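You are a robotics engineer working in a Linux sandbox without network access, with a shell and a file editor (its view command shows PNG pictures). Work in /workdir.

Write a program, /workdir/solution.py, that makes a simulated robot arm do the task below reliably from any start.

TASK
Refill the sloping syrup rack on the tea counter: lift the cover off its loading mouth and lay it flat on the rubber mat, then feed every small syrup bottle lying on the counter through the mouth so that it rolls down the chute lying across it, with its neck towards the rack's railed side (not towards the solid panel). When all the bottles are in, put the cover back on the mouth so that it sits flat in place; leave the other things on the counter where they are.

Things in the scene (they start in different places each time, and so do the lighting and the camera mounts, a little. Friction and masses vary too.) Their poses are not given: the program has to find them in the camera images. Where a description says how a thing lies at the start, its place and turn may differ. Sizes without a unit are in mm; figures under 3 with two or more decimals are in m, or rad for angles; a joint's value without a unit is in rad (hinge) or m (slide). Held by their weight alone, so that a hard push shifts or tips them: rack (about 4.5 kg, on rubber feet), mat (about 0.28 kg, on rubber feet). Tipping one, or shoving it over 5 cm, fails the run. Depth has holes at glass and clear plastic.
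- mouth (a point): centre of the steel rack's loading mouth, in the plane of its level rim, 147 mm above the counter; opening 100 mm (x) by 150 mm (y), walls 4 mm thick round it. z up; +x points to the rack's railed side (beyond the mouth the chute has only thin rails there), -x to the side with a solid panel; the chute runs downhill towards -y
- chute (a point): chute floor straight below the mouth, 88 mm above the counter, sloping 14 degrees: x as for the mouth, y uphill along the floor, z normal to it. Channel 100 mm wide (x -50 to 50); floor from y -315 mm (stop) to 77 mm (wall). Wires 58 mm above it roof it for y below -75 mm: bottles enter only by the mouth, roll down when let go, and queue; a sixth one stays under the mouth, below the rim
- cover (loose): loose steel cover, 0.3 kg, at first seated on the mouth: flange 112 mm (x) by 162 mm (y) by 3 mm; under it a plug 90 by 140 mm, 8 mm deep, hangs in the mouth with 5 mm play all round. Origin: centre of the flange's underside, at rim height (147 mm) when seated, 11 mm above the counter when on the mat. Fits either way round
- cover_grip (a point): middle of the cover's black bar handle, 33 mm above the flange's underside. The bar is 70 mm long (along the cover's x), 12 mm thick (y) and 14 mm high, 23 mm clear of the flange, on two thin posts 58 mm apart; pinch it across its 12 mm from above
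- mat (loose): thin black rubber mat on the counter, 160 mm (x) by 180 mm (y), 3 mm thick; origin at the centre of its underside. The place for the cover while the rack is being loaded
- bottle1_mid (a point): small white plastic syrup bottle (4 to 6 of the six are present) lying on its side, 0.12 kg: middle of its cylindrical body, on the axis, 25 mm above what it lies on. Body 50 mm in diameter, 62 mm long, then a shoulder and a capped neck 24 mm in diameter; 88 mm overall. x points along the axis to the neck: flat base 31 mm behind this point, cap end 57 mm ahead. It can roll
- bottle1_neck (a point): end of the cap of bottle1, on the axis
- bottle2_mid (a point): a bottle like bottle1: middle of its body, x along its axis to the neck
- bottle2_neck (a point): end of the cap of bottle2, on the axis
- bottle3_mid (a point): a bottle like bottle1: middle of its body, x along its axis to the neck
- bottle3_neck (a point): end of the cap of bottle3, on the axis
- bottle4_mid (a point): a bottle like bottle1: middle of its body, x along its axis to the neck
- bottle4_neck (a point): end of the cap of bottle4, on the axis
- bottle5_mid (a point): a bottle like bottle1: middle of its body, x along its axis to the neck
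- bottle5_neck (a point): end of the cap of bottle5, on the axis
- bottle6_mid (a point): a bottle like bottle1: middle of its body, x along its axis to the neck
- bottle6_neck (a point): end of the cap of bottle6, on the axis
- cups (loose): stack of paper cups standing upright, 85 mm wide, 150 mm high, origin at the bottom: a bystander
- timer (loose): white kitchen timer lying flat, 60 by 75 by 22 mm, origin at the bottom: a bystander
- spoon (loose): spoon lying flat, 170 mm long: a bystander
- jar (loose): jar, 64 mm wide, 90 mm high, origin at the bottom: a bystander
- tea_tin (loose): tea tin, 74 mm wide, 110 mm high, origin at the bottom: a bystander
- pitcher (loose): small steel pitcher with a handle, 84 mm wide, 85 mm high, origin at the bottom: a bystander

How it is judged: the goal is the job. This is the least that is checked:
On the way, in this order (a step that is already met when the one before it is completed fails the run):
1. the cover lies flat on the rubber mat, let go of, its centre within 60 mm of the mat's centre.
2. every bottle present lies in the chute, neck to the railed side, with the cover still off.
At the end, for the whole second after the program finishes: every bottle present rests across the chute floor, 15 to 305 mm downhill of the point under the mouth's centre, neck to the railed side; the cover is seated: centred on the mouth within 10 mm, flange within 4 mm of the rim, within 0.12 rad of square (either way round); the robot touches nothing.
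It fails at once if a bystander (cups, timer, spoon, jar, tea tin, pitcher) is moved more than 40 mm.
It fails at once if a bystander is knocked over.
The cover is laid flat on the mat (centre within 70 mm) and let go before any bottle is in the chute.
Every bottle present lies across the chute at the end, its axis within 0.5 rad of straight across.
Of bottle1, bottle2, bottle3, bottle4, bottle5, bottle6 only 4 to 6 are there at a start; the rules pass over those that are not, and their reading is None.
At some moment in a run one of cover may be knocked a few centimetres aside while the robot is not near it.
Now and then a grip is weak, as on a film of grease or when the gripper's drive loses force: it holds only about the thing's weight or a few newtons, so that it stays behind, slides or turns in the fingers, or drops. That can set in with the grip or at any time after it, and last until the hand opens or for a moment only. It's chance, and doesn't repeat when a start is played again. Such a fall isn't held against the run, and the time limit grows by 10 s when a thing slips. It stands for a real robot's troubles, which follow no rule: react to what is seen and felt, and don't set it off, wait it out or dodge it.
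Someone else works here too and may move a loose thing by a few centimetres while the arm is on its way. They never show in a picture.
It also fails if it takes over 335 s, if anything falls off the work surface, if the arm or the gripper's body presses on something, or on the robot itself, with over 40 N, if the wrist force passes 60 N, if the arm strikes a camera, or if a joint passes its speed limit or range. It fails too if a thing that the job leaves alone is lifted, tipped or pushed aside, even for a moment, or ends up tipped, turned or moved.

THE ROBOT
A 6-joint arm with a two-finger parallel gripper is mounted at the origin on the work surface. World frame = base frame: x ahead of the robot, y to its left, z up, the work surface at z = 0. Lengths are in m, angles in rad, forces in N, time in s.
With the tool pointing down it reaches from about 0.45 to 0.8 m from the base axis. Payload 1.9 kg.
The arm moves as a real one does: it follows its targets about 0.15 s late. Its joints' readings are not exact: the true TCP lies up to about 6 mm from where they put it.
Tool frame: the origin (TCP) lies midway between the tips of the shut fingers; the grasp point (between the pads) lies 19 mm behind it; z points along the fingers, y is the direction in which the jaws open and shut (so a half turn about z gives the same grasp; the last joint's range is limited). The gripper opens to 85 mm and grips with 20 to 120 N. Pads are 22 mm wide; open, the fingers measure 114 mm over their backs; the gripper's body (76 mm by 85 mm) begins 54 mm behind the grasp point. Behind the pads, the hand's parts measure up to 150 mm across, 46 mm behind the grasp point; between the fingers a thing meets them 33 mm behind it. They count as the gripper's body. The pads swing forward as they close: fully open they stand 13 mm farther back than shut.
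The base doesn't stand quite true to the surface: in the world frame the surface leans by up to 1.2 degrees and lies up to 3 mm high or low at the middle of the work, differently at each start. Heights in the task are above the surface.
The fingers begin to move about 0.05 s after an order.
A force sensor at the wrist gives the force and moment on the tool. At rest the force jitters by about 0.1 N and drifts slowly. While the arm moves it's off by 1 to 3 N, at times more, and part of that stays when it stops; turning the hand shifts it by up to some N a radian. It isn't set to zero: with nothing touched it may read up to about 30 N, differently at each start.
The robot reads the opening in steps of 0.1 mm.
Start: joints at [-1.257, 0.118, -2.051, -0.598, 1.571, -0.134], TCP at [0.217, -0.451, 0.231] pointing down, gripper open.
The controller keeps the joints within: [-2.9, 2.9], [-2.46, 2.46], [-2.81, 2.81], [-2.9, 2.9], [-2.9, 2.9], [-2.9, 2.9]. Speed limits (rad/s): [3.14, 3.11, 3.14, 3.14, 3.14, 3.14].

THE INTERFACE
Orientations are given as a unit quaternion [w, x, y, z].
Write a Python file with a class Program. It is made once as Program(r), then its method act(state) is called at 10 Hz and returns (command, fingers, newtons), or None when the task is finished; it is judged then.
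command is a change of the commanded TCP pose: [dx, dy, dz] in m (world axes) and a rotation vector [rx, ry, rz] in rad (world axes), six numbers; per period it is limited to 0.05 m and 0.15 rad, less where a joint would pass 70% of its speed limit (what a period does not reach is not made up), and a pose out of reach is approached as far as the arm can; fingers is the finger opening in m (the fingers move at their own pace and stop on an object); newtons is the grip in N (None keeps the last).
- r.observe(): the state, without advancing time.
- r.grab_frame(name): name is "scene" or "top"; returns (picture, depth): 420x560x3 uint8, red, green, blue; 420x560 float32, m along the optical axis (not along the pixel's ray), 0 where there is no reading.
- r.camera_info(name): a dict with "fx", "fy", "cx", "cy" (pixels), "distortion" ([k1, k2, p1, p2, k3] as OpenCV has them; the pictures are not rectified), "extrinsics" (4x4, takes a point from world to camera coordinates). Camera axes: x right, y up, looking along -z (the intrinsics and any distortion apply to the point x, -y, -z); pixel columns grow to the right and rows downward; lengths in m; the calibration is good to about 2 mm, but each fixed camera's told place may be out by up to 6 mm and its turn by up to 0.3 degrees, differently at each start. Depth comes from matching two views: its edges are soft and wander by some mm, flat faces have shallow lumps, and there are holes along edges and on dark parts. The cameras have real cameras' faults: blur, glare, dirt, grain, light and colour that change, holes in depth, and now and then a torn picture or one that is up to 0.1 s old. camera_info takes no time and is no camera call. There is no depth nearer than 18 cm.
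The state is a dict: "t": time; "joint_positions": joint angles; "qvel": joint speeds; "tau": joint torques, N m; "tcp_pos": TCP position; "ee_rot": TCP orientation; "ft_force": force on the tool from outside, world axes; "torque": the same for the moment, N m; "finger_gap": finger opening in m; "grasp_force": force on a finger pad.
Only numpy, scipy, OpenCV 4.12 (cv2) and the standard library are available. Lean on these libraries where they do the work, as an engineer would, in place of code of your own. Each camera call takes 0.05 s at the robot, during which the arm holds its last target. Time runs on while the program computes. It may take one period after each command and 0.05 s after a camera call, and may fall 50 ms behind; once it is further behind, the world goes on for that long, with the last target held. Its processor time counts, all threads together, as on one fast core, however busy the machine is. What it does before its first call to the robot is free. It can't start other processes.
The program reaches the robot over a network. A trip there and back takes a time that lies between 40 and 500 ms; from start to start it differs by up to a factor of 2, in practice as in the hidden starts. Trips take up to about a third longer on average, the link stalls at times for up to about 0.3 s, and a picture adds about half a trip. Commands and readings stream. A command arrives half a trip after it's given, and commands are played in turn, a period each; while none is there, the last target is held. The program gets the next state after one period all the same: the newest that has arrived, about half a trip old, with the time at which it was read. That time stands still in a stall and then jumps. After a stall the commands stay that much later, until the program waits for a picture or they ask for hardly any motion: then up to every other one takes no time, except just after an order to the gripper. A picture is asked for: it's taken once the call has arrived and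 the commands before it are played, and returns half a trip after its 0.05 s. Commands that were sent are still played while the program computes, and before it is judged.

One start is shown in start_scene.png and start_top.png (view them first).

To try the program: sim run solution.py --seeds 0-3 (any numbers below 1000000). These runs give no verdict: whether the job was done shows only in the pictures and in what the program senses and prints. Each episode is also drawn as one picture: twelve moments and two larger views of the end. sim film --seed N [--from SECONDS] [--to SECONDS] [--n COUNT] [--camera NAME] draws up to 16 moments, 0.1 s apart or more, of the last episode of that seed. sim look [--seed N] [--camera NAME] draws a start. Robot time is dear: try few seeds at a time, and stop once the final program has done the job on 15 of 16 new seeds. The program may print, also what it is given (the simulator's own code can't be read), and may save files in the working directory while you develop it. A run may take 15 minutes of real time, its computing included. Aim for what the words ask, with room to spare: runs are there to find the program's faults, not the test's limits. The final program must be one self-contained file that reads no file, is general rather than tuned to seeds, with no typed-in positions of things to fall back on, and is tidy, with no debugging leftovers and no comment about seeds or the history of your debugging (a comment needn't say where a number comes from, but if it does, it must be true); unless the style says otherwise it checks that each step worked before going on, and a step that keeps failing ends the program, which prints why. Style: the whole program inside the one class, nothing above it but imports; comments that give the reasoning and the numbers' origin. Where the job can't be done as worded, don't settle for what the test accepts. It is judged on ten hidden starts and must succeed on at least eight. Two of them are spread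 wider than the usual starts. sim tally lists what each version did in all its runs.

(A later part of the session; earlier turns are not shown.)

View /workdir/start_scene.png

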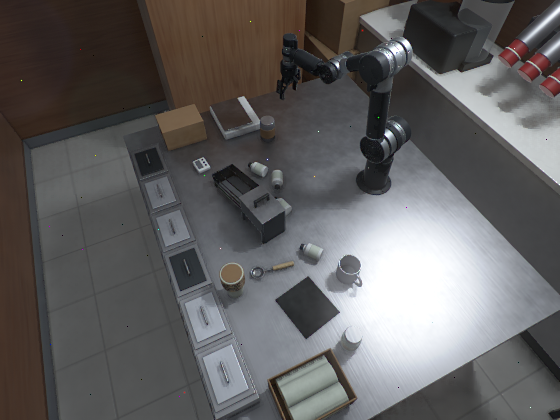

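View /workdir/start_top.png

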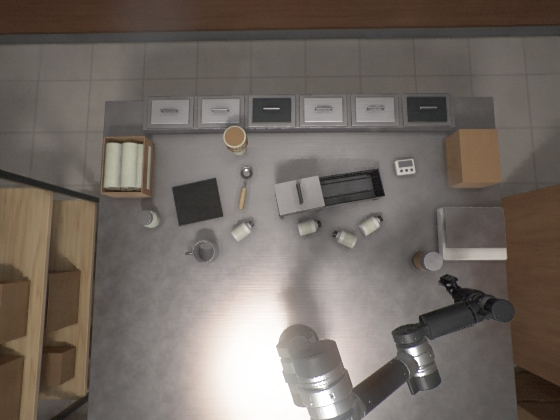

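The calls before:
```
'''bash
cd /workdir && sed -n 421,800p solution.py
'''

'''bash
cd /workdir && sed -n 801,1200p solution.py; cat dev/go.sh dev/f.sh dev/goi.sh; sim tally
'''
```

```text
    def put_down(self, held, obstacles):
        """Lay the held bottle on the clearest spot near the mouth, to be picked up afresh."""
        flat = self.cells.reshape(-1, 3)
        taken = (obstacles > 0) | self.in_rack(self.cells, 0.02)
        taken |= np.linalg.norm(self.cells - self.mat[:3], axis=2) < 0.16  # the cover may have been knocked off it
        room = np.minimum(ndimage.distance_transform_edt(~taken).ravel() * self.CELL, 0.11)
        room -= 0.05 * np.linalg.norm(flat - self.rack[:3], axis=1) + (abs(np.hypot(*flat[:, :2].T) - 0.57) > 0.13)
        spot = flat[room.argmax()]
        # Its axis goes across the arm, so that leaning the hand doesn't fold the arm any further.
        pitch = held[4] - np.clip(held[4], -0.5, 0.5)
        down = self.hand_for(np.r_[spot[:2], self.RADIUS, self.azimuth(spot) + np.pi / 2, pitch, 0], held)
        yield from self.approach(down + [0, 0, 0.018 + 0.035 * abs(np.sin(pitch)), 0, 0, 0])
        if self.holds_bottle():
            yield from self.feel(down + [0, 0, 0.002, 0, 0, 0], 0.004)
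        yield from self.fingers(0.07)

    # ------------------------------------------------------------------ planning a grasp

    def obstacle_heights(self, views):
        """Height of what stands on each cell, from the top camera's depth."""
        points = self.cloud("top", views).reshape(-1, 3)
        points = points[(points[:, 2] > 0.014) & (points[:, 2] < 0.2)]
        index = np.round((points - self.cells[0, 0])[:, :2] / self.CELL).astype(int)
        inside = ((index >= 0) & (index < self.cells.shape[:2])).all(1)
        height = np.zeros(self.cells.shape[:2])
        np.maximum.at(height, tuple(index[inside].T), points[inside, 2])
        return ndimage.grey_closing(height, 3)

    def distance_field(self, bottle, bottles, height):
        """Signed distance to everything near `bottle` but itself, on a grid, and the grid's corner."""
        i, j = np.round((bottle[:2] - self.cells[0, 0, :2]) / self.CELL).astype(int)
        window = np.s_[max(i - 42, 0):i + 43, max(j - 42, 0):j + 43]
        cells, height = self.cells[window], height[window].copy()
        # Bottles and rack are known better than their blurred depth, which is wiped 14 mm round them.
        known = np.zeros_like(height)
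        for other in bottles:
            x, y, _ = self.relative(other, cells.reshape(-1, 3)).T.reshape(3, *height.shape)
            body = np.maximum(abs(x - 0.002) - 0.033, abs(y) - self.RADIUS)
            neck = np.maximum(abs(x - 0.045) - 0.012, abs(y) - 0.012)
            height[(np.minimum(body, neck) < 0.014) & (height < other[2] + 0.036)] = 0
            if other is not bottle:
                known[np.minimum(body, neck) < 0] = other[2] + self.RADIUS
        height[self.in_rack(cells, 0.014)] = 0
        height[height > 0.045] = np.maximum(height[height > 0.045], 0.09)  # depth flattens the pitcher's thin rim
        y = self.relative(self.rack, cells.reshape(-1, 3))[:, 1].reshape(height.shape)
        roof = np.where(y > -0.079, self.RIM, self.FLOOR + y * np.tan(self.SLOPE) + 0.064)
        height = np.maximum.reduce([height, known, roof * self.in_rack(cells, 0)])
        solid = np.arange(44) * self.CELL < height[..., None]
        solid[0, 0, 0] = True  # the transform needs at least one
        field = ndimage.distance_transform_edt(~solid) - ndimage.distance_transform_edt(solid)
        return (field - 0.5 * np.sign(field)) * self.CELL, cells[0, 0]

    @staticmethod
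    def tips(gap):
        """How far the fingertips stand behind the TCP: a 57.5 mm link gives the task's 13 mm when open."""
        return 0.0572 - np.sqrt(0.0575 ** 2 - (gap / 2 - 0.0057) ** 2)

    def hand_points(self, gap):
        """Points on the outside of the hand, from the task's sizes for pads, links and body."""
        z = np.array([0, 0.012, 0.024, 0.035, 0.045, 0.055, 0.075, 0.1])
        y = gap / 2 + np.array([0.008, 0.01, 0.0125, 0.0145, 0.029, 0.0325, 0.0335, 0.036])
        x = np.array([0.011, 0.011, 0.011, 0.012, 0.014, 0.018, 0.018, 0.018])
        fingers = [np.c_[a * x, b * y, z + self.tips(gap)] for a in (-1, 0, 1) for b in (-1, 1)]
        ring = np.arange(12) * np.pi / 6
        body = [np.c_[0.038 * np.cos(ring), 0.043 * np.sin(ring), np.full(12, h)] for h in (0.073, 0.1, 0.13, 0.16)]
        return np.vstack(fingers + body)

    def plan_grasp(self, bottle, bottles, height):
        """The grasp with most room: (room, hand's pose, bottle's pose in the hand, opening).
        The hand's x points to the neck, as it must in the mouth. Near the rack or a jar the hand
        rolls about the bottle's axis, leans along it, or opens less."""
        field, corner = self.distance_field(bottle, bottles, height)
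        # With the neck towards the base the last joint runs out; the closing jaws turn the bottle the rest.
        twist = self.wrap(bottle[3] - self.azimuth(bottle))
        skew = np.clip(twist, -2.75, 2.75) - twist
        width = 2 * self.RADIUS / np.cos(skew) + 0.022 * abs(np.tan(skew))
        options = [(0.004 * abs(roll) + 0.008 * abs(pitch) + 0.1 * abs(along - 0.002), roll, pitch, along)
                   for roll in np.arange(-3, 4) * 0.15 for pitch in (0, -0.25, 0.25) for along in (0.002, -0.012, 0.01)]
        best = (-np.inf, None, None, None)
        for cost, roll, pitch, along in sorted(options):
            for opening in (0.078, 0.07, 0.063):
                room = min((opening - width) / 2 + 0.002, 0.012)
                if room - cost <= best[0]:
                    continue
                # Tips 15 mm past the axis, or less so that the lower one stays 4 mm off the counter.
                depth = min((self.RADIUS - 0.004 - (gap / 2 + 0.008) * abs(np.sin(roll)) - 0.011 * abs(np.sin(pitch)))
                            / np.cos(roll) + self.tips(gap) for gap in (0.05, opening))
                depth = min(depth, 0.015 + self.tips(0.05))
                held = self.compose([0, 0, depth, 0, pitch, 0], [-along, 0, 0, 0, 0, 0])
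                grasp = self.hand_for(np.r_[bottle[:3], bottle[3] + skew, 0, roll], held)
                hover = self.backed(grasp, 0.07)
                high = np.r_[hover[:2], self.CARRY, hover[3:]]
                if depth < 0.005 + self.tips(0.05) or not all(map(self.can_reach, (grasp, hover, high))):
                    continue
                path = [self.backed(grasp, d)[:3] for d in (0, 0.015, 0.03, 0.05)]
                path += [hover[:3] + [0, 0, d] for d in (0, 0.03, 0.06)]
                points = self.turn(grasp).apply(self.hand_points(opening)) + np.array(path)[:, None]
                index = (points.reshape(-1, 3) - corner).T / self.CELL
                room = min(room, ndimage.map_coordinates(field, index, order=1, cval=1.0).min())
                if room - cost > best[0]:
                    best = (room - cost, grasp, held, opening)
        return best

    # ------------------------------------------------------------------ poses

    @staticmethod
    def wrap(angle):
        return (angle + np.pi) % (2 * np.pi) - np.pi

    @staticmethod
    def turn(pose):
        return Rotation.from_euler("ZYX", np.asarray(pose)[..., 3:])

    def place(self, pose, local):
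        return self.turn(pose).apply(local) + pose[:3]

    def relative(self, pose, points):
        return self.turn(pose).inv().apply(np.asarray(points) - pose[:3])

    def compose(self, a, b):
        return np.r_[self.place(a, b[:3]), (self.turn(a) * self.turn(b)).as_euler("ZYX")]

    def inverse(self, pose):
        return np.r_[self.relative(pose, np.zeros(3)), self.turn(pose).inv().as_euler("ZYX")]

    def backed(self, hand, distance):
        return np.r_[self.place(hand, [0, 0, distance]), hand[3:]]

    # The arm's lengths were fitted to its joint and TCP readings: shoulder 263.6 mm high, links of
    # 357.1, 290.2 and 213.8 mm in a plane 66.8 mm beside the base axis, 223.6 mm from wrist to TCP.

    @staticmethod
    def azimuth(pose):
        """The first joint's angle with the hand upright at `pose`; the last joint's is this less the yaw."""
        return np.arctan2(pose[1], pose[0]) - np.arcsin(min(0.0668 / np.hypot(pose[0], pose[1]), 1))

    def hand_for(self, thing, held):
        """The hand's pose that puts a thing, which has the pose `held` in the hand, at the pose `thing`."""
        hand = self.compose(thing, self.inverse(held))
        hand[3] = self.azimuth(hand) + self.wrap(hand[3] - self.azimuth(hand))
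        return hand

    def can_reach(self, hand):
        wrist, up = self.backed(hand, 0.2236), self.turn(hand).apply([0, 0, 1])
        out = np.array([np.cos(self.azimuth(wrist)), np.sin(self.azimuth(wrist)), 0])
        lean = np.arctan2(up @ out, up[2])
        joint = np.array([wrist[:3] @ out - 0.2138 * np.cos(lean), wrist[2] + 0.2138 * np.sin(lean)])
        # The elbow must be neither folded nor straight, and the wrist's first joint off the counter and
        # the base: the arm meets itself with that joint about 0.14 m from the base axis.
        return (0.175 < np.linalg.norm(joint - [0, 0.2636]) < 0.635 and joint[0] > 0.165 and joint[1] > 0.11
                and abs(self.azimuth(wrist) - hand[3]) < 2.86)

    # ------------------------------------------------------------------ moving
    # The hand's pose is that of the TCP, with z up the hand, y across the jaws and the yaw unwrapped.

    def hand(self):
        """The hand's pose by the joint readings."""
        w, x, y, z = self.state["ee_rot"]
        turn = self.lean.inv() * Rotation.from_quat([x, y, z, w]) * Rotation.from_euler("x", np.pi)
        yaw, pitch, roll = turn.as_euler("ZYX")
        q = self.state["joint_positions"]
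        yaw = q[0] - q[5] + self.wrap(yaw - q[0] + q[5])
        return np.r_[self.lean.inv().apply(self.state["tcp_pos"] - self.origin), yaw, pitch, roll]

    def force(self):
        return self.lean.inv().apply(self.state["ft_force"])

    def step(self, pose):
        shift = self.lean.apply(pose[:3] - self.target[:3])
        turn = self.lean.apply((self.turn(pose) * self.turn(self.target).inv()).as_rotvec())
        self.target = np.array(pose)
        yield np.r_[shift, turn], self.opening, self.grip

    def wait(self, periods):
        for _ in range(periods):
            yield from self.step(self.target)

    def move(self, goal, speed=0.3, arc=False):
        """Ease to `goal`, straight or on an arc about the base, at a mean speed of at most `speed`."""
        ends = np.array([self.target, goal])
        change, swing = ends[1] - ends[0], self.azimuth(goal) - self.azimuth(self.target)
        distance = np.linalg.norm(change[:3])
        if arc:
            ends[:, :2] = np.c_[np.hypot(ends[:, 0], ends[:, 1]), np.arctan2(ends[:, 1], ends[:, 0])]
        # Easing peaks at 1.57 times the mean rate. These means keep the peaks under the limits of
        # 0.05 m and 0.15 rad a period and 2.2 rad/s at a joint; the root bounds the acceleration.
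        seconds = max(distance / min(speed, 0.3), abs(swing) * np.hypot(*goal[:2]) / 0.3,
                      np.linalg.norm(change[3:]) / 0.9, abs(swing - change[3]) / 1.25, np.sqrt(distance / 0.25))
        count = int(np.ceil(seconds * 10))
        for k in range(1, count + 1):
            pose = ends[0] + (ends[1] - ends[0]) * (1 - np.cos(np.pi * k / count)) / 2
            if arc:
                pose[:2] = pose[0] * np.cos(pose[1]), pose[0] * np.sin(pose[1])
            yield from self.step(pose)

    def go(self, goal, speed=0.3, arc=False):
        """Move to `goal`, come to rest there and take the force sensor's zero."""
        for _ in range(3):
            yield from self.move(goal, speed, arc)
            start = self.state["t"]
            while self.state["t"] < start + 1.5:
                yield from self.wait(1)
                error = self.hand() - self.target
                if (np.linalg.norm(error[:3]) < 0.0018 and abs(error[3:]).max() < 0.008
                        and abs(self.state["qvel"]).max() < 0.03):
                    self.rest = self.force()
                    return
            self.target = self.hand()  # the controller drops what it can't do within a period
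        raise RuntimeError("the arm does not get to where it is sent")

    def rise(self):
        if self.target[2] < self.CARRY - 0.02:
            yield from self.move(np.r_[self.target[:2], self.CARRY, self.target[3:]], 0.2)

    def approach(self, hover):
        yield from self.rise()
        yield from self.move(np.r_[hover[:2], max(hover[2], self.CARRY), hover[3:]], arc=True)
        yield from self.go(hover)

    def feel(self, goal, lead, limit=4.0, through=False):
        """Creep straight to `goal`. Returns the TCP's place if a touch stops it, else None.
        A force is known about half a second late, so the command never runs more than `lead`
        ahead of the last reading: that bounds the force whatever the link does.
        With `through` it returns as the last command is sent, for another creep to carry on."""
        start, length = self.target.copy(), np.linalg.norm(goal[:3] - self.target[:3])
        way, sent, deadline = (goal[:3] - start[:3]) / length, 0.0, self.state["t"] + 3 + 2 * length / lead

        def reading():
            force = self.force() - self.rest
            return (self.hand() - start)[:3] @ way, max(-force @ way, np.linalg.norm(force) / 2)

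        while self.state["t"] < deadline:
            reached, force = reading()
            if force > limit:
                # A real touch grows as the queued commands are played; the sensor's wander doesn't.
                sent, readings = reached, [(reached, force)]
                for _ in range(6):
                    yield from self.step(start + np.r_[sent * way, 0, 0, 0])
                    readings.append(reading())
                pressed = [reading for reading in readings if reading[1] > limit + 1]
                if pressed:
                    reached, force = max(pressed)
                    return start[:3] + way * (reached - 0.00007 * min(force, 10))  # pads give 0.07 mm a newton
                self.rest = self.force()
            elif sent >= length and (through or reached > length - 0.0015):
                return None
            else:
                sent = max(sent, min(sent + lead / 4.5, reached + lead, length))
                yield from self.step(start + np.r_[sent * way, 0, 0, 0])
        raise RuntimeError("the arm is held up although it feels nothing")

    def fingers(self, opening):
        """Order the fingers and wait until they have stopped."""
        self.opening = opening
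        start, first = self.state["t"], self.state["finger_gap"]
        since, last = start, first
        while self.state["t"] < start + 3:
            yield from self.wait(1)
            now, gap = self.state["t"], self.state["finger_gap"]
            if abs(gap - last) > 0.0003:
                since, last = now, gap
            if abs(gap - opening) < 0.001 or (now - since > 0.15 and (abs(gap - first) > 0.002 or now > start + 1)):
                return

    # ------------------------------------------------------------------ cameras

    def grab(self, count):
        """Merge `count` pictures from each camera into {name: (grey, depth)}; holes are NaN."""
        shots = {name: [] for name in self.cams}
        for _ in range(count):
            for name in self.cams:
                shots[name].append(self.r.grab_frame(name))
        views = {}
        for name, frames in shots.items():
            grey = np.median([f[0].mean(2, dtype=np.float32) for f in frames], axis=0)
            depths = np.array([f[1] for f in frames])
            seen = (depths > 0).sum(0)
            depth = np.where(seen > 0, depths.sum(0) / np.maximum(seen, 1), np.nan)
            views[name] = (cv2.GaussianBlur(grey, (0, 0), 0.5), depth.astype(np.float32))
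        return views

    def make_camera(self, name):
        info = self.r.camera_info(name)
        K = np.array([[info["fx"], 0, info["cx"]], [0, info["fy"], info["cy"]], [0, 0, 1]])
        dist = np.asarray(info["distortion"], float)
        pixels = np.stack(np.meshgrid(np.arange(560.0), np.arange(420.0)), -1)
        flat = cv2.undistortPoints(pixels.reshape(-1, 1, 2), K, dist).reshape(420, 560, 2)
        pose = np.linalg.inv(info["extrinsics"])
        return {"K": K.tolist(), "dist": dist.tolist(), "scale": 1.0, "eye": pose[:3, 3],
                "R": pose[:3, :3] @ np.diag([1.0, -1.0, -1.0]),
                "rays": np.dstack([flat, np.ones((420, 560))]).astype(np.float32)}

    def cloud(self, name, views):
        cam = self.cams[name]
        return cam["eye"] + (cam["rays"] * views[name][1][..., None] * cam["scale"]) @ cam["R"].T

    def sample(self, name, image, points):
        """Values of `image` at the projections of points (n, m, 3), and the points' depths.
        cv2.projectPoints is too slow for a million points: it always makes the Jacobian too."""
        cam = self.cams[name]
        q = (points - cam["eye"]).astype(np.float32) @ cam["R"].astype(np.float32)
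        x, y = q[..., 0] / q[..., 2], q[..., 1] / q[..., 2]
        k1, k2, p1, p2, k3 = cam["dist"]
        (fx, _, cx), (_, fy, cy), _ = cam["K"]
        rr = x * x + y * y
        radial = 1 + rr * (k1 + rr * (k2 + rr * k3))
        u = fx * (x * radial + 2 * p1 * x * y + p2 * (rr + 2 * x * x)) + cx
        v = fy * (y * radial + 2 * p2 * x * y + p1 * (rr + 2 * y * y)) + cy
        return cv2.remap(image, u, v, cv2.INTER_LINEAR, borderMode=cv2.BORDER_REPLICATE), q[..., 2]

    def gap_behind(self, name, views, points):
        """How far behind each of points (m, 3) the seen surface lies; negative if it hides them."""
        seen, own = self.sample(name, views[name][1], points[None])
        return (seen * self.cams[name]["scale"] - own)[0]

    def level_cameras(self, views):
        """Put both cameras in the counter frame, in which the counter is z = 0."""
        middle, turns = np.array([0.55, 0.0, 0.0]), []
        for name, cam in self.cams.items():
            p = self.cloud(name, views)[::2, ::2].reshape(-1, 3) - middle
            p = p[(abs(p[:, 0] + 0.05) < 0.3) & (abs(p[:, 1]) < 0.5) & (abs(p[:, 2]) < 0.04)]
            A, keep = np.c_[p[:, :2], np.ones(len(p))], np.ones(len(p), bool)
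            for band in (0.02, 0.012, 0.008, 0.008):
                plane = np.linalg.lstsq(A[keep], p[keep, 2], rcond=None)[0]
                keep = abs(A @ plane - p[:, 2]) < band
            # The counter is within 3 mm of z = 0 here but depth puts it up to 11 mm off,
            # so the offset is taken as an error in the depth's scale.
            cam["scale"] = cam["eye"][2] / (cam["eye"][2] - plane[2])
            turns.append([plane[1], -plane[0], 0.0])
            back = Rotation.from_rotvec(turns[-1]).as_matrix().T
            cam["R"], cam["eye"] = back @ cam["R"], back @ (cam["eye"] - middle) + middle
        self.lean = Rotation.from_rotvec(np.mean(turns, axis=0))
        self.origin = middle - self.lean.apply(middle)

    def align_cameras(self, pairs):
        """Move each camera half way to the other, given {name: xy of the same things}."""
        seen = {name: np.array(xy) @ [1, 1j] for name, xy in pairs.items()}
        mean = np.mean(list(seen.values()), axis=0)
        for name, cam in self.cams.items():
            a, b = seen[name] - seen[name].mean(), mean - mean.mean()
            # Turn and scale as one complex factor, drawn towards 1 as both are known to be small.
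            factor = (np.vdot(a, b) + 0.02) / (np.vdot(a, a) + 0.02)
            eye = factor * (cam["eye"][:2] @ [1, 1j] - seen[name].mean()) + mean.mean()
            cam["eye"] = np.array([eye.real, eye.imag, cam["eye"][2] * abs(factor)])
            cam["R"] = Rotation.from_euler("z", np.angle(factor)).as_matrix() @ cam["R"]
            cam["scale"] *= abs(factor)

    # ------------------------------------------------------------------ outlines
    # An outline is made in a thing's own frame for the direction `view` to a camera.
    # Its rows are [inner point, outer point, kind of edge, weight].

    def edge(self, points, outward, view, kind, weight=1.0, ridge=False):
        """Pairs of points a pixel to either side of a line, or on and beside it if it is a thin ridge."""
        normal = np.cross(np.gradient(points, axis=0), view)
        normal *= np.sign(np.sum(normal * outward, axis=1, keepdims=True) + 1e-12)
        normal *= 0.0035 / (np.linalg.norm(normal, axis=1, keepdims=True) + 1e-12)
        ends = (points, points + 1.5 * normal) if ridge else (points - normal, points + normal)
        return np.c_[ends[0], ends[1], np.tile([kind, weight], (len(points), 1))]

    def rectangle(self, half, view, kind, weight):
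        corners = np.array([[1, 1, 1], [-1, 1, 1], [-1, -1, 1], [1, -1, 1]]) * half
        return [self.edge(np.linspace(a, b, 14)[1:-1], a + b, view, kind, weight)
                for a, b in zip(corners, np.roll(corners, 1, axis=0))]

    def cylinder(self, x0, x1, radius, view, kind, counts, end_weights):
        """Silhouette of a cylinder along x, with the outer halves of its end circles."""
        side = np.cross([1.0, 0, 0], view)
        side /= np.linalg.norm(side)
        up, angle = np.cross(side, [1.0, 0, 0]), np.linspace(-1.0, 1.0, counts[1])[:, None]
        axis = np.linspace([x0 + 0.003, 0, 0], [x1 - 0.003, 0, 0], counts[0])
        rows = [self.edge(axis + s * radius * side, s * side, view, kind) for s in (-1, 1)]
        for x, s, weight in ((x0, -1, end_weights[0]), (x1, 1, end_weights[1])):
            arc = [x, 0, 0] + radius * (np.sin(angle) * side + np.cos(angle) * (up if s * view[0] < 0 else -up))
            rows.append(self.edge(arc, [s, 0, 0], view, kind, weight))
        return rows

    def bottle_outline(self, view, held=False):
        body = np.vstack(self.cylinder(-self.BASE, self.BASE, self.RADIUS, view,
                                       self.EITHER if held else self.BRIGHT, (9, 9), (1.5 if held else 1, 0)))
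        if held:  # the fingers hide the middle
```

```text
            body[abs(body[:, 0]) < 0.016, 7] = 0
        cap = self.cylinder(0.046, self.NECK, 0.012, view, self.DARK, (2, 5), (1.5, 1))  # 11 mm long in the pictures
        if view[0] < -0.45:  # seen from behind, the shoulder hides the start of the cap
            cap[2][:, 7] = 0
        # Black cap against white body tells the two ends apart even in a blurred picture.
        ends = [[0.052, 0, 0, x, 0, 0, self.DARK, 3] for x in ((0.028,) if held else (-0.022, 0.0, 0.015))]
        # Triangulated, bottles come out about 3 mm higher than mat and cover do.
        return np.vstack([body, *cap, ends]) + [0, 0, 0.003, 0, 0, 0.003, 0, 0]

    def held_bottle_outline(self, view):
        return self.bottle_outline(view, held=True)

    def cover_outline(self, view):
        rows, facing = self.rectangle([0.056, 0.081, 0.003], view, self.EITHER, 0.5), np.sign(view)
        for s in (-1, 1):  # the bar's silhouette: of a box's four parallel edges, the two across the view
            y, z = s * 0.006, -s * facing[1] * 0.007
            line = np.linspace([-0.021, y, self.BAR + z], [0.021, y, self.BAR + z], 10)
            rows.append(self.edge(line, [0, y, z], view, self.DARK))
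            x, z = s * 0.035, -s * facing[0] * 0.007
            line = np.linspace([x, -0.004, self.BAR + z], [x, 0.004, self.BAR + z], 3)
            rows.append(self.edge(line, [s, 0, 0], view, self.DARK, 2))
        return np.vstack(rows)

    def mat_outline(self, view):
        return np.vstack(self.rectangle([0.08, 0.09, 0.002], view, self.DARK, 1))

    def chute_point(self, x, y, z):
        """Chute coordinates to those of the rack, whose origin is under the mouth at the counter."""
        c, s = np.cos(self.SLOPE), np.sin(self.SLOPE)
        return np.array([x, c * y - s * z, self.FLOOR + s * y + c * z])

    def chute_line(self, view, start, end, count, outward, ridge=False):
        points = np.linspace(self.chute_point(*start), self.chute_point(*end), count)
        return self.edge(points, outward, view, self.DARK, ridge=ridge)

    def chute_outline(self, view):
        """The two roof wires and the panel's top edge. Sizes the task doesn't give were fitted to pictures."""
        rows = [self.chute_line(view, (x, -0.12, 0.059), (x, -0.25, 0.059), 14, [s, 0, 0], ridge=True)
                for x in (-0.025, 0.025) for s in (-1, 1)]
        return rows + [self.chute_line(view, (-0.054, -0.12, 0.055), (-0.054, -0.31, 0.055), 20, [-1, 0, 0])]

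    def rack_outline(self, view):
        """What shows with the cover on: the chute, and the top and foot of its stop."""
        return np.vstack(self.chute_outline(view) + [
            self.chute_line(view, (-0.045, -0.313, 0.054), (0.045, -0.313, 0.054), 14, [0, -1, 0]),
            self.chute_line(view, (-0.02, -0.307, 0), (0.02, -0.307, 0), 8, [0, 1, 0])])

    def open_rack_outline(self, view):
        """The chute and the mouth's rim. The stop is left out: pictures are warped by some mm over its distance."""
        rows = self.chute_outline(view)
        for outward, along, half, length in (([1, 0, 0], [0, 1, 0], 0.052, 0.065), ([0, 1, 0], [1, 0, 0], 0.077, 0.042)):
            for out in (np.array(outward), -np.array(outward)):
                line = np.linspace(-length, length, 12)[:, None] * along + half * out + [0, 0, self.RIM]
                if abs(out @ view) > 0.3 and outward[1]:  # seen from the side, an end's rim is a bright line
                    rows += [self.edge(line, s * out, view, self.BRIGHT, ridge=True) for s in (-1, 1)]
                elif out[1] >= 0 and out @ view < 0.15:  # the dark wall against the counter
                    rows.append(self.edge(line + 0.0015 * out, out, view, self.DARK))
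        return np.vstack(rows)

    # ------------------------------------------------------------------ fitting

    def scores(self, outline, pose, trials, views):
        """Mean edge contrast of the outline at each trial pose near `pose`, and the share of the
        outline in sight. Parts that lie over 50 mm behind the seen surface don't count."""
        turns, total, weight, full = self.turn(trials).as_matrix(), 0.0, 1e-6, 0.0
        for name in views:
            view = self.relative(pose, self.cams[name]["eye"])
            rows = outline(view / np.linalg.norm(view))
            full += rows[:, 7].sum()
            middles = self.place(pose, (rows[:, :3] + rows[:, 3:6]) / 2)
            rows = rows[~(self.gap_behind(name, views, middles) < -0.05) & (rows[:, 7] > 0)]
            if len(rows) == 0:
                continue
            points = rows[:, :6].reshape(-1, 3) @ turns.transpose(0, 2, 1) + trials[:, None, :3]
            grey = self.sample(name, views[name][0], points)[0]
            # Relative contrast ignores the lighting; its root keeps one strong edge from ruling.
            step = (grey[:, ::2] - grey[:, 1::2]) / (grey.mean(1, keepdims=True) + 20)
            gains = self.GAINS[rows[:, 6].astype(int)]
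            step = np.maximum(step * gains[:, 0], step * gains[:, 1])
            total = total + (np.sign(step) * (np.sqrt(abs(step) + 0.02) - np.sqrt(0.02))) @ rows[:, 7]
            weight += rows[:, 7].sum()
        return total / max(weight, 0.4 * full) + np.zeros(len(trials)), weight / full

    @staticmethod
    def grid(steps, counts):
        axes = [s * np.arange(-n, n + 1) if s else [0.0] for s, n in zip(steps, np.resize(counts, 6))]
        return np.stack(np.meshgrid(*axes, indexing="ij"), -1).reshape(-1, 6)

    def refine(self, outline, pose, steps, views):
        """Climb from `pose` in ever finer steps. Returns pose, score and share in sight."""
        for shrink in (1, 0.5, 0.25, 0.12):
            for _ in range(4):
                trials = pose + self.grid(np.multiply(steps, shrink), 1)
                values, share = self.scores(outline, pose, trials, views)
                if values.max() <= values[len(values) // 2]:
                    break
                pose = trials[values.argmax()]
        return pose, values.max(), share

    def search(self, outline, size, centre, yaws, reach, views, penalty=lambda trials: np.zeros(1)):
        """Best level pose within `reach` of `centre` at about one of the given turns.
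        `size` is how far from the origin the outline lies; it sets the step in the turn."""
        offsets, found = self.grid([0.004, 0.004, 0, 0, 0, 0], int(round(reach / 0.004))), []
        for yaw in yaws:
            pose = np.r_[centre, yaw, 0, 0]
            values = self.scores(outline, pose, pose + offsets, views)[0] - penalty(pose + offsets)
            found.append((values.max(), pose + offsets[values.argmax()]))
        found.sort(key=lambda f: -f[0])
        steps = [0.002, 0.002, 0, 0.002 / size, 0, 0]
        return max((self.refine(outline, f[1], steps, views) for f in found[:2]),
                   key=lambda f: f[1] - penalty(f[0][None])[0])

    def search_held(self, outline, expected, pitches, views):
        """Pose and score of a thing in the jaws, which leave it free to slide and turn in their plane."""
        def best(pitch, step, counts, around):
            pose = np.r_[around, expected[3], expected[4] + pitch, expected[5]]
            offsets = self.grid([step, 0, step, 0, 0, 0], counts)
            trials = pose + np.c_[self.turn(expected).apply(offsets[:, :3]), offsets[:, 3:]]
            values = self.scores(outline, pose, trials, views)[0]
            # Of poses that fit alike take the least surprising; unless clearly turned, it isn't.
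            values -= 1.5 * np.linalg.norm(trials[:, :3] - expected[:3], axis=1) + (0.04 if pitch else 0)
            return values.max(), pitch, trials[values.argmax()]

        coarse = sorted((best(pitch, 0.003, [10, 0, 6], expected[:3]) for pitch in pitches), key=lambda f: -f[0])
        score, _, pose = max((best(pitch, 0.0006, 4, pose[:3]) for _, pitch, pose in coarse[:5]), key=lambda f: f[0])
        return pose, score

    def still_there(self, pose, low, high, before):
        """Whether a thing found in the views `before` is in the same place now that the hand is
        over it, judged by the patch between the corners `low` and `high` in its own frame."""
        if self.doubted is not None and np.linalg.norm(pose[:3] - self.doubted) < 0.004:
            return True  # a second survey found it there again, so it was the hand's shadow

        def detail(name, views):
            log = np.log(views[name][0] + 10)
            return self.sample(name, cv2.GaussianBlur(log, (0, 0), 0.7) - cv2.GaussianBlur(log, (0, 0), 2.5), patch[None])[0][0]

        x, y = np.mgrid[low[0]:high[0]:0.003, low[1]:high[1]:0.003].reshape(2, -1)
        patch = self.place(pose, np.c_[x, y, np.full(len(x), high[2])])
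        for _ in range(2):  # a picture may be torn
            views, likeness = self.grab(1), []
            for name, (grey, depth) in views.items():
                nearest = cv2.erode(np.nan_to_num(depth, nan=9), np.ones((7, 7), np.uint8))  # keep off the arm's edges
                free = self.gap_behind(name, {name: (grey, nearest)}, patch) > -0.05
                if free.mean() > 0.3:
                    likeness.append(np.corrcoef(detail(name, before)[free], detail(name, views)[free])[0, 1])
            self.say(f"DBG there {np.round(likeness, 2)}")
            # In sample pictures things at rest mostly correlate over 0.87, things 15 mm away at most 0.76.
            if max(likeness, default=1) > 0.78:
                return True
        self.doubted = pose[:3]
        return False

    # ------------------------------------------------------------------ finding things

    def map_scene(self, views):
        """Find rack and mat, and bring the cameras into agreement on all that both can see."""
        rack, score, _ = self.find_rack(views)
        if score < 0.15:
            raise RuntimeError("the rack is not to be seen")
        other = self.search(self.rack_outline, 0.22, rack[:3], rack[3] + np.array([-0.02, 0, 0.02]), 0.028,
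                            {"scene": views["scene"]})[0]
        chute = [0, -0.25, 0]
        self.align_cameras({"top": [self.place(rack, chute)[:2]], "scene": [self.place(other, chute)[:2]]})
        self.rack = (rack + other) / 2
        self.mat, score, _ = self.find_mat(views)
        if score < 0.2:
            raise RuntimeError("the mat is not to be seen")
        cover = self.find_cover(views)
        things = [(self.mat_outline, self.mat)] + ([] if cover is None else [(self.cover_outline, cover)])
        things += [(self.bottle_outline, bottle) for bottle in self.find_bottles(views)]
        seen = {name: np.array([self.refine(outline, pose, [0.002, 0.002, 0, 0.03, 0, 0], {name: views[name]})[0][:2]
                                for outline, pose in things]) for name in views}
        gaps = seen["top"] - seen["scene"]
        gaps = np.linalg.norm(gaps - np.median(gaps, axis=0), axis=1)
        votes = (gaps <= max(0.007, np.median(gaps))).astype(int)
        votes[:1 if cover is None else 2] *= 3  # the long straight edges of mat and cover are the surest
        self.align_cameras({name: np.repeat(xy, votes, axis=0) for name, xy in seen.items()})
        self.rack = self.refine(self.rack_outline, self.rack, [0.002, 0.002, 0, 0.009, 0, 0], views)[0]

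    def overhead(self, name, image, z):
        """A camera's image redrawn on the level plane at height z, on the cells of self.cells."""
        return self.sample(name, image, self.cells + [0, 0, z])[0]

    def heights(self, views, z):
        """Height of what the top camera sees through each cell of the plane at height z."""
        height = self.cloud("top", views)[..., 2].astype(np.float32)
        nearest = ndimage.distance_transform_edt(np.isnan(height), return_distances=False, return_indices=True)
        return self.overhead("top", height[tuple(nearest)], z)

    def match(self, image, shape, half, yaws):
        """Place and turn at which shape(x, y) best fits the overhead image, by least squares
        over the cells where it isn't NaN."""
        n = int(half / self.CELL)
        x, y = np.mgrid[-n:n + 1, -n:n + 1] * self.CELL
        padded, best = cv2.copyMakeBorder(image.astype(np.float32), n, n, n, n, cv2.BORDER_REPLICATE), None
        for yaw in yaws:
            template = shape(np.cos(yaw) * x + np.sin(yaw) * y, np.cos(yaw) * y - np.sin(yaw) * x)
            mask = np.isfinite(template).astype(np.float32)
            error = cv2.matchTemplate(padded, np.nan_to_num(template).astype(np.float32), cv2.TM_SQDIFF, mask=mask)
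            error = np.where(self.reachable, error / mask.sum(), np.inf)
            cell = np.unravel_index(error.argmin(), error.shape)
            if best is None or error[cell] < best[0]:
                best = (error[cell], self.cells[cell], yaw)
        return best[1], best[2]

    def find_rack(self, views):
        # The covered mouth is the only 112 by 162 mm plateau at its height.
        def plateau(x, y):
            beyond = np.maximum(abs(x) - 0.056, abs(y) - 0.081)
            return np.where(beyond < 0, 1.0, np.where(beyond < 0.025, 0.0, np.nan))
        level = abs(self.heights(views, self.RIM) - self.RIM - 0.01) < 0.035
        centre, yaw = self.match(level, plateau, 0.13, np.arange(0, np.pi, 0.1))
        # The chute leaves it on the side where more stands above the counter.
        raised, pose = self.heights(views, 0.06) > 0.02, np.r_[centre, yaw, 0, 0]
        x, y, _ = self.relative(pose, self.cells[raised]).T
        strip = (abs(x) < 0.06) & (abs(abs(y) - 0.17) < 0.07)
        if (strip & (y > 0)).sum() > (strip & (y < 0)).sum():
            yaw -= np.pi
        yaw = self.wrap(yaw)
        # The reach allows for a cover that has been knocked aside.
        return self.search(self.rack_outline, 0.22, centre - [0, 0, self.SINK], yaw + np.arange(-0.3, 0.31, 0.025),
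                           0.04, {"top": views["top"]})

    def find_mat(self, views):
        def square(x, y):
            beyond = np.maximum(abs(x) - 0.08, abs(y) - 0.09)
            return np.where(beyond < 0, 1.0, np.where(beyond < 0.016, 0.0, np.nan))
        grey = self.overhead("top", views["top"][0], 0.0)
        surround = cv2.morphologyEx(cv2.blur(grey, (3, 3)), cv2.MORPH_CLOSE, np.ones((65, 65), np.uint8))
        dark = np.clip(3 * (1 - grey / (surround + 1)), 0, 1) * (abs(self.heights(views, 0.0)) < 0.018)
        centre, yaw = self.match(dark, square, 0.14, np.arange(0, np.pi, 0.13))
        return self.search(self.mat_outline, 0.1, centre, yaw + np.array([0, 0.07, -0.07, np.pi / 2]), 0.012, views)

    def in_rack(self, points, margin):
        x, y, _ = self.relative(self.rack, np.reshape(points, (-1, 3))).T
        return ((abs(x) < 0.054 + margin) & (y < 0.079 + margin) & (y > -0.325 - margin)).reshape(np.shape(points)[:-1])

    def find_bottles(self, views):
        """Poses of the bottles that lie outside the rack."""
        # In the soft depth a bottle is a ridge 40 to 55 mm high (more if it lies on something)
        # with low ground round most of it. The timer is lower, the rest higher or wider.
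        height, rack = self.heights(views, 0.04), self.in_rack(self.cells, 0.004)
        not_top = np.clip((abs(height - 0.051) - 0.011) / 0.012, 0, 1)
        not_top[rack] = 1
        not_low = np.clip((height - 0.015) / 0.015, 0, 1) * np.where(self.in_rack(self.cells, 0.02), 0.3, 1)
        x, y = np.mgrid[-18:19, -18:19] * self.CELL
        yaws, misfits = np.arange(8) * np.pi / 8, []
        for yaw in yaws:
            along, across = abs(np.cos(yaw) * x + np.sin(yaw) * y), abs(np.cos(yaw) * y - np.sin(yaw) * x)
            top = (along < 0.026) & (across < 0.011)
            ring = abs(np.hypot(np.maximum(along - 0.019, 0), across) - 0.042) < 0.006
            misfits.append(cv2.filter2D(not_top, -1, top / top.sum()) + cv2.filter2D(not_low, -1, ring / ring.sum()))
        misfit, found = np.where(self.reachable, np.min(misfits, axis=0), 9), []
        while misfit.min() < 0.4:
            near = np.linalg.norm(self.cells - self.cells[np.unravel_index(misfit.argmin(), misfit.shape)], axis=2) < 0.04
            centre = self.cells[near & (misfit < misfit.min() + 0.08)].mean(0)
            pose, score = self.fit_bottle(centre + [0, 0, self.RADIUS], views)
            if height[misfit == misfit.min()].mean() > 0.057:  # it may lie on the cover
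                pose, score = max((pose, score), self.fit_bottle(centre + [0, 0, self.RADIUS + 0.013], views),
                                  key=lambda f: f[1])
            # In sample pictures bottles came to 0.19 or more by this measure, other things to 0.04 at most.
            if score - 0.6 * misfit.min() > 0.11 and all(np.linalg.norm(pose[:2] - f[:2]) > 0.035 for f in found):
                found.append(pose)
            misfit[near] = 9
        return found

    def fit_bottle(self, centre, views):
        """Pose and score of the bottle near `centre`. Shadows and dark neighbours can pass for its
        cap in the pictures, so the top camera's depth has to agree too. Soft as it is, it lies
        about 19 mm in front of the axis along the body and 3 mm along the neck."""
        body = [[x, y, 0] for x in (-0.02, -0.005, 0.01, 0.025) for y in (-0.01, 0, 0.01)]
        neck = [[x, y, 0] for x in (0.04, 0.046, 0.052, 0.058) for y in (-0.005, 0, 0.005)]

        def penalty(trials):
            points = np.array(body + neck) @ self.turn(trials).as_matrix().transpose(0, 2, 1) + trials[:, None, :3]
            behind = self.gap_behind("top", views, points.reshape(-1, 3)).reshape(len(trials), -1)
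            error = np.nan_to_num(abs(behind + np.repeat([0.019, 0.003], 12)), nan=0.006)
            return 16 * np.clip(error - 0.004, 0, 0.02).mean(1)

        pose, score, _ = self.search(self.bottle_outline, 0.035, centre, np.arange(24) * np.pi / 12, 0.012, views, penalty)
        return pose, score - penalty(pose[None])[0]

    def count_queue(self, views):
        """How many bottles lie across the chute. Along such a bottle's axis the top camera sees a
        surface 25 mm nearer, and at its neck one about level; along the empty floor, 25 mm farther."""
        body = [(x, y) for x in np.linspace(-0.033, 0.007, 6) for y in (-0.008, 0, 0.008)]
        neck = [(x, 0) for x in np.linspace(0.014, 0.026, 4)]
        count, place = 0, -0.31 + self.RADIUS
        while place < 0:
            points = self.place(self.rack, [self.chute_point(x, place + y, self.RADIUS) for x, y in body + neck])
            behind = self.gap_behind("top", views, points)
            found = np.mean(behind[:len(body)] > -0.004) < 0.25 and np.mean(behind[:len(body)] < -0.004) > 0.4
            found = found and np.mean(behind[len(body):] > 0.008) <= 0.5
            count, place = count + found, place + (2 * self.RADIUS if found else 0.005)
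        return count

    def find_cover(self, views):
        """The cover's pose, wherever it lies, or None. Its steel hardly shows on the counter, but its bar
        does: a short dark ridge with flat ground on both sides."""
        level = 0.11  # midway between the bar's heights on the rack and on the mat
        grey, height = self.overhead("top", views["top"][0], level), self.heights(views, level)
        points = self.overhead("top", self.cloud("top", views).astype(np.float32), level).reshape(-1, 3)
        x, y = np.mgrid[-12:13, -12:13] * self.CELL
        yaws, likeness = np.arange(16) * np.pi / 16, []
        for yaw in yaws:
            along, across = abs(np.cos(yaw) * x + np.sin(yaw) * y), np.cos(yaw) * y - np.sin(yaw) * x
            masks = [(along < 0.029) & (abs(across - offset) < 0.0045) for offset in (0, -0.018, 0.018)]
            masks.append((abs(along - 0.046) < 0.004) & (abs(across) < 0.006))
            bar, *around = (cv2.filter2D(grey, -1, mask / mask.sum()) + 10 for mask in masks)
            dark = np.clip(1 - bar / np.min(around, axis=0), 0, 0.25)
            bar, *around = (cv2.filter2D(height, -1, mask / mask.sum()) for mask in masks)
            likeness.append(dark * np.clip(bar - np.max(around, axis=0) + 0.002, 0, 0.03))
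        turns = yaws[np.argmax(likeness, axis=0)]
        likeness = np.max(likeness, axis=0) * self.reachable * (ndimage.maximum_filter(height, 9) < 0.25)  # not the arm
        guesses = [self.compose(self.rack, [0, 0, self.RIM, 0, 0, 0]), self.mat + [0, 0, self.ON_MAT, 0, 0, 0]]
        for _ in range(10):
            cell = np.unravel_index(likeness.argmax(), likeness.shape)
            x, y, _ = self.relative(np.r_[self.cells[cell], turns[cell], 0, 0], self.cells.reshape(-1, 3)).T
            likeness[(np.hypot(x, y) < 0.035).reshape(likeness.shape)] = 0
            flange = points[(abs(x) < 0.03) & (abs(abs(y) - 0.04) < 0.02) & np.isfinite(points[:, 2])]
            guesses.append(self.cover_under(self.cells[cell] + [0, 0, level], turns[cell], flange))
        best, offsets = (0.27, None), self.grid([0.004, 0.003, 0.004, 0.06, 0, 0], [4, 2, 2, 2, 0, 0])
        for pose in (pose for pose in guesses if pose is not None):
            trials = pose + np.c_[self.turn(pose).apply(offsets[:, :3]), offsets[:, 3:]]
            values = self.scores(self.cover_outline, pose, trials, views)[0]
            if values.max() > best[0] - 0.05:
                tilt = 0.03 if pose[4:].any() else 0
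                pose, score, _ = self.refine(self.cover_outline, trials[values.argmax()],
                                             [0.002, 0.002, 0.002, 0.02, tilt, tilt], views)
                # The bare mat and the open mouth have edges too, but no bar standing above a flange.
                x, y = np.mgrid[-2:3, -1:2].reshape(2, -1) * [[0.012], [0.045]]
                behind = self.gap_behind("top", views, self.place(pose, np.c_[x, y, np.where(y, 0.003, self.BAR)]))
                flat, bar = behind[y != 0], behind[y == 0]
                if score > best[0] and np.mean(abs(flat) > 0.014) < 0.5 and np.mean(bar > 0.026) < 0.5:
                    best = (score, pose)
        self.say(f"DBG cover {best[0]:.2f} {None if best[1] is None else (best[1].round(4), self.relative(self.rack, best[1][:3]).round(4))}")
        return best[1]

    def cover_under(self, point, yaw, flange):
        """Pose of a cover whose bar the top camera sees through `point`, given depth points of its
        flange; None if they don't make a plane that could be one."""
        if len(flange) < 100:
            return None
        error, eye = abs(flange[:, 2] - np.median(flange[:, 2])), self.cams["top"]["eye"]
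        for _ in range(3):  # on the best three quarters, since some points may have fallen off its edge
            kept = flange[error <= np.quantile(error, 0.75)]
            middle = kept.mean(0)
            normal = np.linalg.svd(kept - middle, full_matrices=False)[2][2]
            error = abs((flange - middle) @ normal)
        normal *= np.sign(normal[2])
        if normal[2] < 0.7 or not 0 < middle[2] < 0.2 or np.median(error) > 0.003:
            return None
        if normal[2] > np.cos(0.15):  # no more than the lumps in depth
            normal = np.array([0, 0, 1.0])
        bar = eye + (point - eye) * ((middle - eye) @ normal + self.BAR - 0.003) / ((point - eye) @ normal)
        x, y, z = Rotation.from_euler("z", -yaw).apply(normal)
        return np.r_[bar - self.BAR * normal, yaw, np.arctan2(x, z), -np.arcsin(y)]
cd /workdir; cat solution.py dev/wrap.txt > dev/logged.py; sim run dev/logged.py --seeds $1
grep -v "DBG plan 0.01\|feed True\|DBG slot\|drawn" dev/out.txt | awk '/DBG there.*(0\.9|1\.)/ {next} /DBG held 0/ {if ($0 ~ / 0.00 gap 0.048/ && $5>0.33 && $0 !~ /0\.00[5-9]|0\.01/) next} {print}' | cut -c1-200
cd /workdir; (cat solution.py dev/wrap.txt dev/inj.txt; echo "PLAN='$2'.split()") > dev/inj_$1.py; sim run dev/inj_$1.py --seeds $1
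version 1, dev/cap.py: 8 runs, on seeds 0-7; peak wrist force 0 N, highest fall 0 mm, largest shift of a thing to be left alone 0 mm
version 2, dev/exp1.py: 1 runs, on seeds 7; peak wrist force 61 N, highest fall 11 mm, largest shift of a thing to be left alone 0 mm
version 3, dev/exp1.py: 1 runs, on seeds 7; peak wrist force 33 N, highest fall 10 mm, largest shift of a thing to be left alone 0 mm
version 4, dev/logged.py: 2 runs, on seeds 0-1; peak wrist force 22 N, highest fall 2 mm, largest shift of a thing to be left alone 0 mm
version 5, dev/logged.py: 4 runs, on seeds 2-5; peak wrist force 27 N, highest fall 2 mm, largest shift of a thing to be left alone 0 mm
version 6, dev/cap.py: 32 runs, on seeds 100-131; peak wrist force 0 N, highest fall 0 mm, largest shift of a thing to be left alone 0 mm
version 7, dev/logged.py: 4 runs, on seeds 109-112; peak wrist force 29 N, highest fall 2 mm, largest shift of a thing to be left alone 0 mm
version 8, dev/inj_113.py: 1 runs, on seeds 113; peak wrist force 19 N, highest fall 156 mm, largest shift of a thing to be left alone 49 mm
version 9, dev/inj_101.py: 1 runs, on seeds 101; peak wrist force 24 N, highest fall 90 mm, largest shift of a thing to be left alone 0 mm
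version 10, dev/inj_101.py: 1 runs, on seeds 101; peak wrist force 22 N, highest fall 94 mm, largest shift of a thing to be left alone 0 mm
version 11, dev/inj_113.py: 1 runs, on seeds 113; peak wrist force 19 N, highest fall 146 mm, largest shift of a thing to be left alone 0 mm
The program as it stands hasn't run.
```

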